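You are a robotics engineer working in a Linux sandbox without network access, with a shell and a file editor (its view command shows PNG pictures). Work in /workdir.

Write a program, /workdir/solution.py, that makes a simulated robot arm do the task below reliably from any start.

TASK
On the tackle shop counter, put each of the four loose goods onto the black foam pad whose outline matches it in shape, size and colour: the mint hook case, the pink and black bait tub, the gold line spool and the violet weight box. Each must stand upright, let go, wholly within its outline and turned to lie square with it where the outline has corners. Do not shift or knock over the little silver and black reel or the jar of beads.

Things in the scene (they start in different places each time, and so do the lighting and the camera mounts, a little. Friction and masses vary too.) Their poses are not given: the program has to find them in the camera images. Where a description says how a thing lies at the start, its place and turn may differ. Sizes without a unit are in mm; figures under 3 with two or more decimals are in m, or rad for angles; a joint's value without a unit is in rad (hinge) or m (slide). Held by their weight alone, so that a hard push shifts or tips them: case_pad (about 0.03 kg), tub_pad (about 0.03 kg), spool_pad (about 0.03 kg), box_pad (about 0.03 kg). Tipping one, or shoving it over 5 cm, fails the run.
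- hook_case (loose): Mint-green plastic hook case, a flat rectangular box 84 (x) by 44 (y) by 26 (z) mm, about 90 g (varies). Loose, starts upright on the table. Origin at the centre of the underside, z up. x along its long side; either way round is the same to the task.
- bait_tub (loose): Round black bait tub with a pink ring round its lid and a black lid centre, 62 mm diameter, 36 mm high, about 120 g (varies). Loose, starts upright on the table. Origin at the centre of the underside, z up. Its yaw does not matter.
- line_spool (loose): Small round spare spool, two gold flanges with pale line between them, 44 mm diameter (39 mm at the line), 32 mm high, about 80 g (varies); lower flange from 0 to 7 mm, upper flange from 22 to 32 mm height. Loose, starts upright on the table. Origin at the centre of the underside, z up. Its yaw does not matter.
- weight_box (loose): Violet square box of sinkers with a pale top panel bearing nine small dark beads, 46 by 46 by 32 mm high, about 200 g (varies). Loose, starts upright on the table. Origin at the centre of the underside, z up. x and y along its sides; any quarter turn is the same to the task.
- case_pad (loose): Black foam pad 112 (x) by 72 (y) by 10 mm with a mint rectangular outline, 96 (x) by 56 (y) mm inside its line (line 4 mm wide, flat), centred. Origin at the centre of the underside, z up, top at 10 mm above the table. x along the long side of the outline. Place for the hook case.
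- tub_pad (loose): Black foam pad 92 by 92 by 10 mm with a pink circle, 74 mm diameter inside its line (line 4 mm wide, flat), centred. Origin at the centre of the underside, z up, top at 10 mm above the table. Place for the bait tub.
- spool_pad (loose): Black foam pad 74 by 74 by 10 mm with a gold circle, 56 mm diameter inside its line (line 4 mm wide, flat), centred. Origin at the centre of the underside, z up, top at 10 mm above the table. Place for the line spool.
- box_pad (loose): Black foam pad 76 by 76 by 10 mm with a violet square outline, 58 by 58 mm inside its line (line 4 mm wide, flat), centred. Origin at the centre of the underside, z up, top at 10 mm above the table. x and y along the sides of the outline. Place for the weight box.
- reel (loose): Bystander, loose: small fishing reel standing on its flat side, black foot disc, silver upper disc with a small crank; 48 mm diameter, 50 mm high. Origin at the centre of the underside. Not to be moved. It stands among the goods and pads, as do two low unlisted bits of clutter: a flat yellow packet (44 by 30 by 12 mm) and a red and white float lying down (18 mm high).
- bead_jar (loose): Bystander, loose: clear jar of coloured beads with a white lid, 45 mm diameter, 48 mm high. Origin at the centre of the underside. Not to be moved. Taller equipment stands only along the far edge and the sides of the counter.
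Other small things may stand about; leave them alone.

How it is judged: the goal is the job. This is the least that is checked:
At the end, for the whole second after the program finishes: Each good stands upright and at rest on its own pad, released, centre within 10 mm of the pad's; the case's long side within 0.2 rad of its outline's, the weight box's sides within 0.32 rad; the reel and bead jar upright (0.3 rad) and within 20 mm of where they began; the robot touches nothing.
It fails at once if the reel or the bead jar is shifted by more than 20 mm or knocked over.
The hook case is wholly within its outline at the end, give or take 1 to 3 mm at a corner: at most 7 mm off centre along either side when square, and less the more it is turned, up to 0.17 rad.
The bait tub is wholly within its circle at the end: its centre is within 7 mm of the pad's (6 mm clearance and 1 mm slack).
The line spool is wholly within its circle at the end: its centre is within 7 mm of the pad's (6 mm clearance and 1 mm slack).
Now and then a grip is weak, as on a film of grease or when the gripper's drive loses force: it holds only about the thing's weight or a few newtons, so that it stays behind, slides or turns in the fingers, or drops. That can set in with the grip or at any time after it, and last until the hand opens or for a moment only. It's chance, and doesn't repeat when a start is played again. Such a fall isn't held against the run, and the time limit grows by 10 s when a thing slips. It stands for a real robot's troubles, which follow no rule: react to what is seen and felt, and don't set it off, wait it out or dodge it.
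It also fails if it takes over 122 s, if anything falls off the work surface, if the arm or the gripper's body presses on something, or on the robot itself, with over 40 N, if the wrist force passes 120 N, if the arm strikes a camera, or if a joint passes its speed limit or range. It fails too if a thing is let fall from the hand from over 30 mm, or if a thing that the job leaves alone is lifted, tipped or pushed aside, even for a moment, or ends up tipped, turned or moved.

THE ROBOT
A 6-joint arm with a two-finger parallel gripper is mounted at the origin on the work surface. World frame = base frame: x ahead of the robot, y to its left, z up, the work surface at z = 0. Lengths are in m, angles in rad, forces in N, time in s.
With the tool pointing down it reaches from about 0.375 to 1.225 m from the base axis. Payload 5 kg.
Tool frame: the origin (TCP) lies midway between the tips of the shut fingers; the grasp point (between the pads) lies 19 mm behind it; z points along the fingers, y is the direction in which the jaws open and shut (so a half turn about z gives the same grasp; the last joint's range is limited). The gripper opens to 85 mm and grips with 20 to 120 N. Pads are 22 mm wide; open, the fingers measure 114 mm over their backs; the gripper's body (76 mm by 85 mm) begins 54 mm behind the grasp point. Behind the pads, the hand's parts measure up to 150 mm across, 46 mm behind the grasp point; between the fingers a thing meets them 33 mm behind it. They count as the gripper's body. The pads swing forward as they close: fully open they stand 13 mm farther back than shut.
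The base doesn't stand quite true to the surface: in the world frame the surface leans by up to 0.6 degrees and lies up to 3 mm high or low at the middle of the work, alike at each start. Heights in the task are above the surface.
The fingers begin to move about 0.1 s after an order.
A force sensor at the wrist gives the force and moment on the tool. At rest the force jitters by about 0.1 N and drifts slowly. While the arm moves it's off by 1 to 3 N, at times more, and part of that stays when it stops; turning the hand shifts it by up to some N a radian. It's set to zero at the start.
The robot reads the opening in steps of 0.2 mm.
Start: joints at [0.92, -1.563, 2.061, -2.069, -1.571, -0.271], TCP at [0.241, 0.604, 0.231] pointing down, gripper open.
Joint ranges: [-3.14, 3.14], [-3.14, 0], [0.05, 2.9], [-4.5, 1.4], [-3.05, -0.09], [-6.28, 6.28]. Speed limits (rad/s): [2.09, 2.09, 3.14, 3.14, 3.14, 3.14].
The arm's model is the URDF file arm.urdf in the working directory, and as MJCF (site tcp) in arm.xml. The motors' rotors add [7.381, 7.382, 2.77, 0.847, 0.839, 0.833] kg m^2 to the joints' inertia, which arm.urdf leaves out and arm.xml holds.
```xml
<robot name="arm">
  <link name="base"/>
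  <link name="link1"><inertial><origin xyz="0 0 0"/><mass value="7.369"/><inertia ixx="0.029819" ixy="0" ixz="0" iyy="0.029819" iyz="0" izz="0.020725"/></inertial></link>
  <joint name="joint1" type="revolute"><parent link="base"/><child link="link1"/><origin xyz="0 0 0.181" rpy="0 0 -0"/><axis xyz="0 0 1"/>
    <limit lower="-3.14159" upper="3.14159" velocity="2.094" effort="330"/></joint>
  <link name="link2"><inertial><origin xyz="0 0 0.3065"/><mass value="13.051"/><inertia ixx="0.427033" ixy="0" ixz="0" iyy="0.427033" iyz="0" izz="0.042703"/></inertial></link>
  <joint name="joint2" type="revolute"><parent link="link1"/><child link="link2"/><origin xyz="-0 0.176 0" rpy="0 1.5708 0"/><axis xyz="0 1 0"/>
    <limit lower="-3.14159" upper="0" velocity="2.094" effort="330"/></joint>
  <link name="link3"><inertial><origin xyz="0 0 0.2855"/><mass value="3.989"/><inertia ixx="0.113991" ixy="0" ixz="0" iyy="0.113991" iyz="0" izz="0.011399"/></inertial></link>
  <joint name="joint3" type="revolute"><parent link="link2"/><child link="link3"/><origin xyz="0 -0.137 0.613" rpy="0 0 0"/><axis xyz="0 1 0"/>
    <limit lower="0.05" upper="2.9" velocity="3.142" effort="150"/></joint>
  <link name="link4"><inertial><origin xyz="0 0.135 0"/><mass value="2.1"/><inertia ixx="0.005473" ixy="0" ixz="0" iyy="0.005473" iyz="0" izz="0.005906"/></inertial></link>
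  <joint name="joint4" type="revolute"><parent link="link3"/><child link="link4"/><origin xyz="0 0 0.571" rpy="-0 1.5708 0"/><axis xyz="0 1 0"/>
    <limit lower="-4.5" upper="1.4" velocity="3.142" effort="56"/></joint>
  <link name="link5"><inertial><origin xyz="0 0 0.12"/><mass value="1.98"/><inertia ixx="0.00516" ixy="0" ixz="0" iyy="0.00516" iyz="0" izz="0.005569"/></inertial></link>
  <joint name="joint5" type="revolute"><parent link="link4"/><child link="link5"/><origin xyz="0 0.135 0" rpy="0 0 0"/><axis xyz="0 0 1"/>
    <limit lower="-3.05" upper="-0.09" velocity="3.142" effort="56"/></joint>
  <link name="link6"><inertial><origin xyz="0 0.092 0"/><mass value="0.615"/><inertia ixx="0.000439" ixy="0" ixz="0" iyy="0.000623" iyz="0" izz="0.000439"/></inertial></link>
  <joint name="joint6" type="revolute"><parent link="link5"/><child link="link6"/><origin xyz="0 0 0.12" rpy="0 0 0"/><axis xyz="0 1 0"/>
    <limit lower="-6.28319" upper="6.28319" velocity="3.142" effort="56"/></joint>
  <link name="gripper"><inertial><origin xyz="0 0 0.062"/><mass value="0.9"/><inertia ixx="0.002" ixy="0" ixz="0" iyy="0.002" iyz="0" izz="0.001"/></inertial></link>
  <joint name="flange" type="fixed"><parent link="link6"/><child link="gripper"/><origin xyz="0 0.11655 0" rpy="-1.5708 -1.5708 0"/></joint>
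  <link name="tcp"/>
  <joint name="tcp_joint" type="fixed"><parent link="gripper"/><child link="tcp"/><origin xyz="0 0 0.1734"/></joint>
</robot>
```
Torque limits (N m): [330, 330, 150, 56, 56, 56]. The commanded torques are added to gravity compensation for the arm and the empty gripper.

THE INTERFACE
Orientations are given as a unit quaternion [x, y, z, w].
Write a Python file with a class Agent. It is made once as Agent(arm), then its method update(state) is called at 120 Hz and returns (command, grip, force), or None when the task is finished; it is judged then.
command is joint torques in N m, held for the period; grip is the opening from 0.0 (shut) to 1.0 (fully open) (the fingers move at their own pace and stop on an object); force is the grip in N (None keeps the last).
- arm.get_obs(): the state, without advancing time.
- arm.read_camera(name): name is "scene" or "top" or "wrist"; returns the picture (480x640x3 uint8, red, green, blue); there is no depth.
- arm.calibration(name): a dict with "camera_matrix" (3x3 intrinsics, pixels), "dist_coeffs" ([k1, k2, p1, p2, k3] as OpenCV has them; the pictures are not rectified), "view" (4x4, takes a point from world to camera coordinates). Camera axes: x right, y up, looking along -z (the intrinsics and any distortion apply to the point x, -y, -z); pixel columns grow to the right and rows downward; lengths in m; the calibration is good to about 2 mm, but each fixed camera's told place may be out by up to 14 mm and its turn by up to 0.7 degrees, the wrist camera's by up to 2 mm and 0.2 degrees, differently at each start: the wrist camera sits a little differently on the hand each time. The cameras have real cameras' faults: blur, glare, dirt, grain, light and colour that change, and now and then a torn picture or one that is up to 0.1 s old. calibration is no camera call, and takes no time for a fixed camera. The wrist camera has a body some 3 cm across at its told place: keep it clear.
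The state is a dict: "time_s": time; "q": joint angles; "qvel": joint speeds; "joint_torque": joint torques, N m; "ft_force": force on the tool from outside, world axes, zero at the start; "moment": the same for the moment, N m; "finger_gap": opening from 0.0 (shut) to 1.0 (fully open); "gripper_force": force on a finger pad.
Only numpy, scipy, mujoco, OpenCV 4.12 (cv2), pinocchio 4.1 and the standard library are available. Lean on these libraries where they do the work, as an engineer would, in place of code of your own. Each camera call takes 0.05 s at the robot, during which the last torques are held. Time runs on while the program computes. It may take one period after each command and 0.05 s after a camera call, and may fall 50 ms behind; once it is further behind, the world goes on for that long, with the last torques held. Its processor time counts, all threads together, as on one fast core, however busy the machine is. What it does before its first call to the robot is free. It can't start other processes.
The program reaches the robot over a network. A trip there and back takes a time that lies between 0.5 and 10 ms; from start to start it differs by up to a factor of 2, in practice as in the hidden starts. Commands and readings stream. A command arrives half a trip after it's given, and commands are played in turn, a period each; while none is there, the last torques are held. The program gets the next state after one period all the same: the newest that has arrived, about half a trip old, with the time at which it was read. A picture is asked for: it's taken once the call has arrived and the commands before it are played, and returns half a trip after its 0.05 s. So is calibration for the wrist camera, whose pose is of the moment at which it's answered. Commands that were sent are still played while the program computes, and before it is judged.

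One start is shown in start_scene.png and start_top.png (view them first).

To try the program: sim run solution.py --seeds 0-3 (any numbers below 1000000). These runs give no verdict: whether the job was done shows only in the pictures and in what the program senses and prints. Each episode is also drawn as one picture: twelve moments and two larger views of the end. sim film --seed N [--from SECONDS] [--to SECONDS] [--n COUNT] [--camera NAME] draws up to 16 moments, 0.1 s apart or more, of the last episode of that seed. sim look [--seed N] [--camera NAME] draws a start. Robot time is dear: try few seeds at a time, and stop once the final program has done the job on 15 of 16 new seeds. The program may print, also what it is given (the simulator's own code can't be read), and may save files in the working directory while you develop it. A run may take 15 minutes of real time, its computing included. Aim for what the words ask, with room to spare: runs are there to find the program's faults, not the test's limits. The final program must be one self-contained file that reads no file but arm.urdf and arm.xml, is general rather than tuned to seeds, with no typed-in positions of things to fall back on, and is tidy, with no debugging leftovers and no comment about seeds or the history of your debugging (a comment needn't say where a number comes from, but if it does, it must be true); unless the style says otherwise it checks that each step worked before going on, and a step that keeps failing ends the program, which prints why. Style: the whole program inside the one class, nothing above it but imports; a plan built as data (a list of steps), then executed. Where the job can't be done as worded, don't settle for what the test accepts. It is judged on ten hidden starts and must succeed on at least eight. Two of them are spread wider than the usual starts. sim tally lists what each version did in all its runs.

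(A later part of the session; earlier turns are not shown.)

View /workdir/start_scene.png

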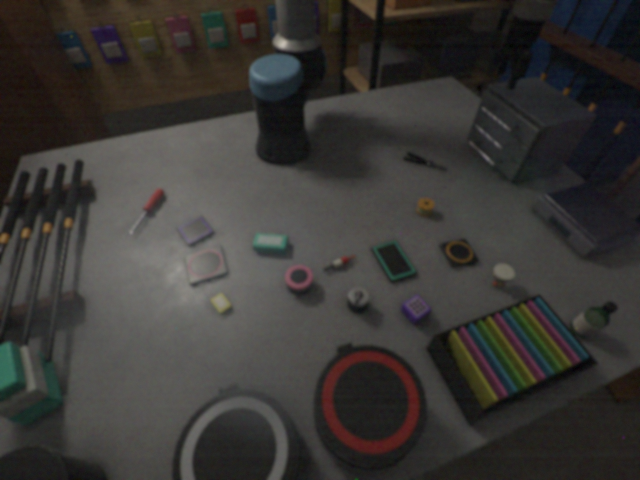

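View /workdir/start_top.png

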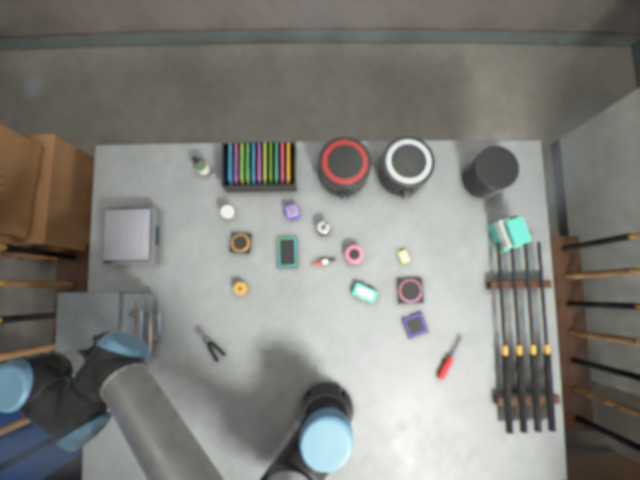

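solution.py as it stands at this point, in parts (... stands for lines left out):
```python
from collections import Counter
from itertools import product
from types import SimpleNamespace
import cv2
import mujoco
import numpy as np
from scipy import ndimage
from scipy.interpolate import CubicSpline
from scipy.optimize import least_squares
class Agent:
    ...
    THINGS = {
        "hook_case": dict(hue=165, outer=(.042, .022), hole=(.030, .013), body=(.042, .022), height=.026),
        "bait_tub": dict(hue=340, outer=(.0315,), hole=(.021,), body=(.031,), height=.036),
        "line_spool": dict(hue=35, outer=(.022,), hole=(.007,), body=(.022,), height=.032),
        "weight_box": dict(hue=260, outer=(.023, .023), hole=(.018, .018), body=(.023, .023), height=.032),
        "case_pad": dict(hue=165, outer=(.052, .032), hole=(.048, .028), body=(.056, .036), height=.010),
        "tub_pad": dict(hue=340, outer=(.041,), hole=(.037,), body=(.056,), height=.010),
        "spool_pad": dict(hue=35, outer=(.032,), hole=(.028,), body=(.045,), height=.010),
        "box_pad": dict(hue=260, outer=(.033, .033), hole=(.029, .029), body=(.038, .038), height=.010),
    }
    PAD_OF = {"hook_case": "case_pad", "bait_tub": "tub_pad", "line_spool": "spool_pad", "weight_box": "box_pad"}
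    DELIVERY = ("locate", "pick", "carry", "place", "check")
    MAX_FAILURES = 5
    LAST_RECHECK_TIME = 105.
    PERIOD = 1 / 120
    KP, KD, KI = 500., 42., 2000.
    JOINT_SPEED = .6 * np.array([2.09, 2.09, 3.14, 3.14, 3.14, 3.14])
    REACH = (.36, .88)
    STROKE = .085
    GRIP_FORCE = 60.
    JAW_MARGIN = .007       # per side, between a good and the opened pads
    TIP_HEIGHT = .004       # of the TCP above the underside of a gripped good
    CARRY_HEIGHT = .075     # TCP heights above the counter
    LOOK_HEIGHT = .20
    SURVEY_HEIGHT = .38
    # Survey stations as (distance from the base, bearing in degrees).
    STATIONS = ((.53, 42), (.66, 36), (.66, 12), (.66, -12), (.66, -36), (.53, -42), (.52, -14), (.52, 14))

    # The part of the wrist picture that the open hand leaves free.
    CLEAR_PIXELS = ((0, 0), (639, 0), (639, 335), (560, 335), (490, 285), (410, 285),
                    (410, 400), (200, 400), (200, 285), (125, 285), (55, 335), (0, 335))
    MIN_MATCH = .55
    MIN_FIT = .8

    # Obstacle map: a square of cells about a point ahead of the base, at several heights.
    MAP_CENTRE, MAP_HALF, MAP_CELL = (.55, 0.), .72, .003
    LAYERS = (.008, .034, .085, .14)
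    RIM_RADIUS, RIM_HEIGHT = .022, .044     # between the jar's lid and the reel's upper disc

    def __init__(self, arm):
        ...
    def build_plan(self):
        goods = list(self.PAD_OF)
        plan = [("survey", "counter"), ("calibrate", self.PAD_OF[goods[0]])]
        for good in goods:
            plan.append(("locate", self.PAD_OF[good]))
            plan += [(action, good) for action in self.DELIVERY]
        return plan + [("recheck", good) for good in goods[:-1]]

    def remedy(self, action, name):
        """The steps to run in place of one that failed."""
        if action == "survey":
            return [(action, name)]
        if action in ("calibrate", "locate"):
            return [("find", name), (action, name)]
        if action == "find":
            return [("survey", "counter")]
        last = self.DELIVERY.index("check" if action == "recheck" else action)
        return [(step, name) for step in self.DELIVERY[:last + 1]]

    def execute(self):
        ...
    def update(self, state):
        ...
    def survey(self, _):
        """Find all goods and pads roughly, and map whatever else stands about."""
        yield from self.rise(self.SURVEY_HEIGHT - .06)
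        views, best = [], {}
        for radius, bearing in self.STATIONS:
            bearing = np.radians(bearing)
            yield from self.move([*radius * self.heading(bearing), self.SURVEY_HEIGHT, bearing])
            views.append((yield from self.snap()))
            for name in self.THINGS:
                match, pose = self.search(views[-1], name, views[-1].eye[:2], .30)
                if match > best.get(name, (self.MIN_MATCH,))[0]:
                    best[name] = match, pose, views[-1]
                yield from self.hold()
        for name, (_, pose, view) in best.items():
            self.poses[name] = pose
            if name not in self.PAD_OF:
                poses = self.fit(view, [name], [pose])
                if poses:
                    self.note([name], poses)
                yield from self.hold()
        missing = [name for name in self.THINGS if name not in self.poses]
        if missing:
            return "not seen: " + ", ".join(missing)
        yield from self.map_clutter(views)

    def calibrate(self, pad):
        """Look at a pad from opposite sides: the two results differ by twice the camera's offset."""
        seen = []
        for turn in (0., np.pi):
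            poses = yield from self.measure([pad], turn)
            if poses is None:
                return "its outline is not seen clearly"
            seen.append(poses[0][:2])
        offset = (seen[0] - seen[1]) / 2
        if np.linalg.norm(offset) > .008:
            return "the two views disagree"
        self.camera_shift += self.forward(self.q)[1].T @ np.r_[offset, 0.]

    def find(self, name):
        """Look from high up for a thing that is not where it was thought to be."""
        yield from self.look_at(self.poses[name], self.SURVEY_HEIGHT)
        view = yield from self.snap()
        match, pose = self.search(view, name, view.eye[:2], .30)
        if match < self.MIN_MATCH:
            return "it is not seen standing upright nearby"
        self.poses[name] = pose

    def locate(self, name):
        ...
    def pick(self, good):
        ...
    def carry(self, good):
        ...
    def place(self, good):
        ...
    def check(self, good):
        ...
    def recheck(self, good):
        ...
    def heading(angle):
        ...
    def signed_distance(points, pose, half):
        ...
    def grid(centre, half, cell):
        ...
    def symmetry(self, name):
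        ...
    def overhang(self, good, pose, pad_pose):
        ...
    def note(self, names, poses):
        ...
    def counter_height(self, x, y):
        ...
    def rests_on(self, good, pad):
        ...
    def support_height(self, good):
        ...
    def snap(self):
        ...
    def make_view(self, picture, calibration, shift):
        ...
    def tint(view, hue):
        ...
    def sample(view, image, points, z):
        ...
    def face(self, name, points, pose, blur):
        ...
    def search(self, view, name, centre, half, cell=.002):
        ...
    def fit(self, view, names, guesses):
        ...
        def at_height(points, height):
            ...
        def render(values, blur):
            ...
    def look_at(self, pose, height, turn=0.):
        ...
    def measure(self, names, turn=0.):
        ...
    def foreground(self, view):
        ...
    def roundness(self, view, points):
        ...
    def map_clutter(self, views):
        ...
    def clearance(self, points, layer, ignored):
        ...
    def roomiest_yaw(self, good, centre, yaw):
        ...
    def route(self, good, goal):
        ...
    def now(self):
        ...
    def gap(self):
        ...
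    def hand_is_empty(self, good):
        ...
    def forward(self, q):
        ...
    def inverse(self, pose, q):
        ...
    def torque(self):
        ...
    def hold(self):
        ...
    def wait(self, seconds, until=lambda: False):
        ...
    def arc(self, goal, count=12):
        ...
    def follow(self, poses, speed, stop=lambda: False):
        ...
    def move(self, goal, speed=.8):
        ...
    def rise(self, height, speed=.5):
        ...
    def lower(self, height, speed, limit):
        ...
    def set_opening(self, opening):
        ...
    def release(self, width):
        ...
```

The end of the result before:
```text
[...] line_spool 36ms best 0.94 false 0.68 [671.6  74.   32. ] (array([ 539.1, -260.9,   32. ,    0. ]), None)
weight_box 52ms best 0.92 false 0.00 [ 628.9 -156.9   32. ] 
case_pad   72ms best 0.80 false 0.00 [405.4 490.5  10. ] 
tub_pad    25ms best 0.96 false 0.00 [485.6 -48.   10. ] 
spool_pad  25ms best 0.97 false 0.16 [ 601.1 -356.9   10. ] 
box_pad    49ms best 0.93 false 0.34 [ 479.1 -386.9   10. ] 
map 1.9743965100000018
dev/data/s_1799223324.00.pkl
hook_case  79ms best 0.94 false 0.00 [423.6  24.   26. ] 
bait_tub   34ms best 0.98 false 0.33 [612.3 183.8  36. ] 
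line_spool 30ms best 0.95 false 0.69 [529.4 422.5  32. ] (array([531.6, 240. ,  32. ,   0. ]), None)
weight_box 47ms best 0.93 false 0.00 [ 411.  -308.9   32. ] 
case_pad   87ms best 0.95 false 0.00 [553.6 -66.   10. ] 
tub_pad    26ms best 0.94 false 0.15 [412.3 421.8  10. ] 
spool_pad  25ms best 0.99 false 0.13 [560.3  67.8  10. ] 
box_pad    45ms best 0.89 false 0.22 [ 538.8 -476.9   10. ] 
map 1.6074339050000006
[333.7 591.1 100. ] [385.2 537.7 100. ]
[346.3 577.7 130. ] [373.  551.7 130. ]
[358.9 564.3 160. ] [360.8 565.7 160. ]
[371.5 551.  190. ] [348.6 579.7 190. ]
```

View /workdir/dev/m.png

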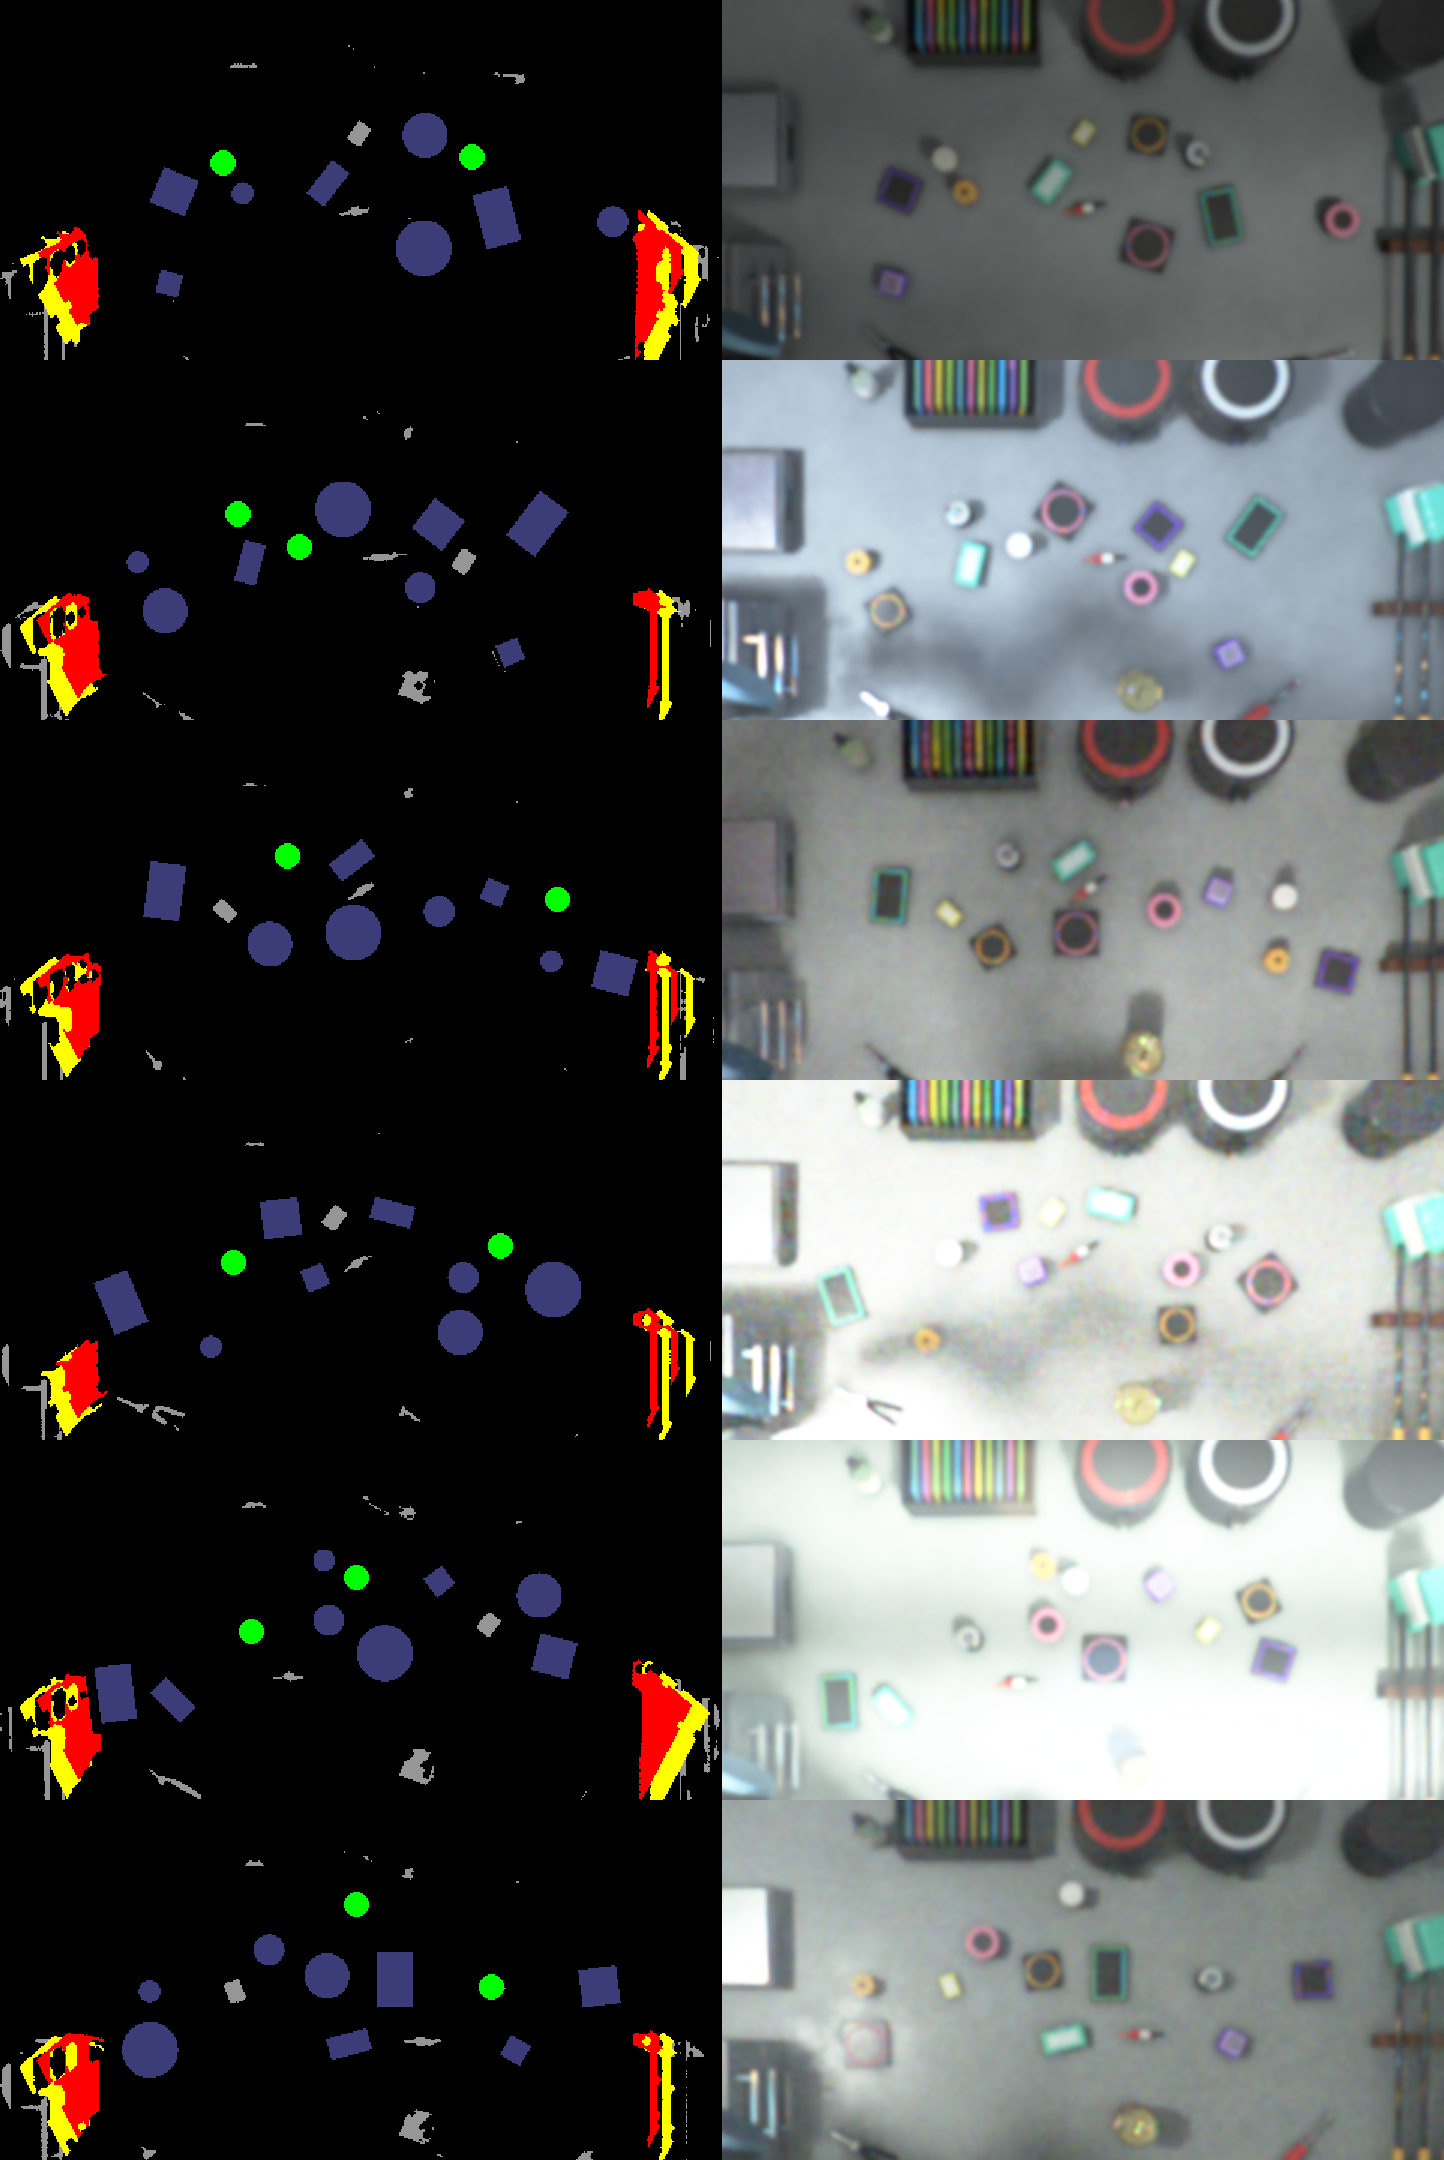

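```bash
cd /workdir; cat > dev/ed2.py <<'E'
s=open('solution.py').read()
s=s.replace('("calibrate", self.PAD_OF[goods[0]])]','("calibrate", "camera")]')
s=s.replace('''        if action == "survey":
            return [(action, name)]
        if action in ("calibrate", "locate"):''','''        if action in ("survey", "calibrate"):
            return [(action, name)]
        if action == "locate":''')
s=s.replace('''    def calibrate(self, pad):''','''    def calibrate(self, _):''')
s=s.replace('''        seen = []
        for turn in (0., np.pi):''','''        pad = min(self.PAD_OF.values(), key=lambda name: np.linalg.norm(self.poses[name][:2] - self.MAP_CENTRE))
        seen = []
        for turn in (0., np.pi):''')
s=s.replace('"its outline is not seen clearly"','f"the outline of {pad} is not seen clearly"')
s=s.replace('''    MIN_MATCH = .55
''','''    # Least template correlation per hue; the yellow packet resembles the gold spool.
    MIN_MATCH = {165: .55, 340: .55, 260: .55, 35: .76}
''')
s=s.replace("if match > best.get(name, (self.MIN_MATCH,))[0]:","if match > best.get(name, (self.MIN_MATCH[self.THINGS[name][\"hue\"]],))[0]:")
s=s.replace("if match < self.MIN_MATCH:","if match < self.MIN_MATCH[self.THINGS[name][\"hue\"]]:")
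open('solution.py','w').write(s)
E
python dev/ed2.py
cat > dev/wrap.txt <<'E'


import pickle, time
Base = Agent
class Agent(Base):
    def __init__(s, arm):
        np.set_printoptions(precision=1, suppress=True, linewidth=200)
        s.L=[]; s.pics=[]; s.ev=[]; s.cur=None
        super().__init__(arm)
        for a in ("survey","calibrate","find","locate","pick","carry","place","check"):
            setattr(s,a,s.wrap(a,getattr(s,a)))
    def wrap(s,a,f):
        def g(n):
            s.cur=(a,n); s.ev.append((s.now,a,n))
            r=yield from f(n)
            x=''
            if a=='calibrate': x=s.camera_shift*1e3,[round(float(v[2])*1e3,1) for v in s.counter_heights.values()]
            if a=='pick': x=f'gap {s.gap*1e3:.1f} F {s.state["gripper_force"]:.0f} tip {s.held.tip*1e3 if s.held else 0:.1f}'
            if a=='place': x=s.touch
            if a=='check': p=s.PAD_OF[n]; x=(s.poses[n]-s.poses[p])[:3]*1e3, 'overhang %.1f'%(1e3*s.overhang(n,s.poses[n],s.poses[p]))
            if a not in('carry','locate') or r: print(f'{s.now:.1f}',a,n,x)
            return r
        return g
    def lower(s,h,speed,limit):
        r=yield from super().lower(h,speed,limit)
        s.touch=f'felt {r} at {(s.hand[2]-h)*1e3:.1f} above goal (v {speed})'
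        if r and s.cur[0]=='pick': print('   pick',s.touch)
        return r
    def make_view(s,p,c,sh):
        s.pics.append((s.now,s.cur,cv2.imencode('.png',p)[1],c,sh)); return super().make_view(p,c,sh)
    def fit(s,v,n,g):
        r=super().fit(v,n,g)
        if r is None: print(f'   {s.now:.1f} poor fit',n,'pic',len(s.pics)-1)
        return r
    def route(s,g,goal):
        r=super().route(g,goal); s.ev.append((s.now,'route',r)); return r
    def update(s,st):
        r=super().update(st)
        s.L.append(np.r_[st['time_s'],s.forward(st['q'])[0],s.q-st['q'],st['ft_force'],s.gap,st['gripper_force'],s.opening])
        if s.clutter is not None and not hasattr(s,'p0'): s.p0={k:v.copy() for k,v in s.poses.items()}
        if r is None:
            f=f'dev/data/r_{time.time():.2f}.pkl'; print(f)
            pickle.dump(dict(L=np.array(s.L),pics=s.pics,ev=s.ev,clutter=s.clutter,poses=getattr(s,'p0',None)),open(f,'wb'))
        return r
E
sed -i 's/cv2.imencode(.\.png.,p)\[1\]/p/' dev/wrap.txt
cat solution.py dev/wrap.txt > dev/logged.py; time sim run dev/logged.py --seeds 11
```

```text
seed 11: ran (75.63 s, 0.46 s of it while the program computed)
  peaks (forces smoothed over 0.04 s; joint_speed as a share of its limit): {'wrist_N': 12.72, 'joint_speed': 0.6}
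  printed:
    10.0 survey counter 
       11.3 poor fit ['tub_pad'] pic 9
    16.6 calibrate camera (array([ 2.5, -3.2,  0. ]), [-4.9, 1.1, 3.1, 6.0])
    24.4 pick hook_case gap 42.5 F 61 tip 4.0
    27.9 place hook_case felt True at 7.5 above goal (v 0.025)
    29.3 check hook_case (array([ 0.3,  0.1, 20.7]), 'overhang 0.3')
    36.1 pick bait_tub gap 60.2 F 65 tip 4.0
    39.5 place bait_tub felt True at 6.8 above goal (v 0.025)
    40.4 check bait_tub (array([ 0.2, -0.4, 34.4]), 'overhang 0.5')
       41.5 poor fit ['spool_pad'] pic 26
    49.5 pick line_spool gap 41.8 F 61 tip 4.0
    55.5 place line_spool felt True at 6.8 above goal (v 0.025)
    56.4 check line_spool (array([ 0.8, -0.7, 31.6]), 'overhang 1.1')
    62.3 pick weight_box gap 44.8 F 62 tip 4.0
    66.8 place weight_box felt True at 7.4 above goal (v 0.025)
    67.8 check weight_box (array([-0.8, -0.6, 26.9]), 'overhang 0.8')
    70.7 check hook_case (array([ 0.3,  0.1, 20.4]), 'overhang 0.3')
    73.0 check bait_tub (array([ 0.2, -0.4, 34.4]), 'overhang 0.5')
    74.3 check line_spool (array([ 0.7, -0.7, 29.1]), 'overhang 1.0')
    74.3 s: all four goods are on their pads.
    dev/data/r_1799224274.16.pkl
seed 11 drawn, picture: /workdir/pics/film_8_11.png
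1 run

real	5m37.078s
user	0m0.086s
sys	0m0.019s
```

View /workdir/pics/film_8_11.png

```bash
cd /workdir; sim tally | tail -3; cat > dev/pics.py <<'E'
import sys,pickle,cv2,numpy as np
D=pickle.load(open(sys.argv[1],'rb'));ids=[int(a) for a in sys.argv[2:]]
ims=[D['pics'][i][2][...,::-1].copy() for i in ids]
for i,im in zip(ids,ims): cv2.putText(im,f"{i} {D['pics'][i][0]:.1f} {D['pics'][i][1]}",(5,470),0,.6,(255,255,255))
while len(ims)%3: ims.append(ims[0]*0)
cv2.imwrite('dev/m.png',np.vstack([np.hstack(ims[i:i+3]) for i in range(0,len(ims),3)]))
E
python dev/pics.py dev/data/r_1799224274.16.pkl 8 9 10 26 27 19 24 32 38
```

View /workdir/dev/m.png

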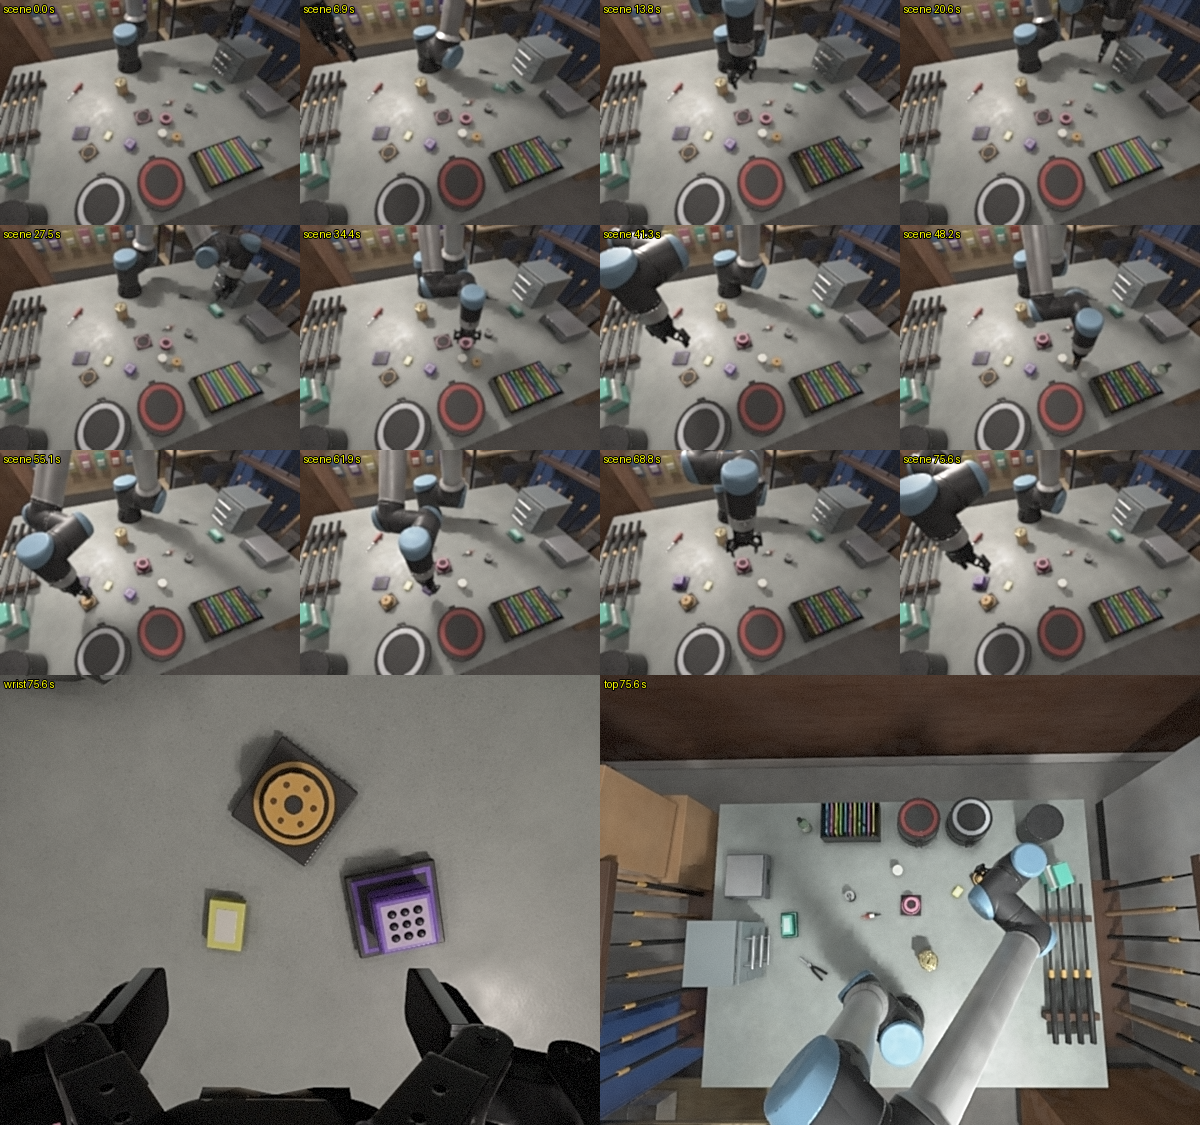

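```text
version 3, dev/survey.py: 5 runs, on seeds 5-6,9,11,13; peak wrist force 4 N, highest fall 0 mm, largest shift of a thing to be left alone 0 mm
version 4, dev/logged.py: 1 runs, on seeds 11; peak wrist force 13 N, highest fall 0 mm, largest shift of a thing to be left alone 0 mm
The program as it stands hasn't run.
```

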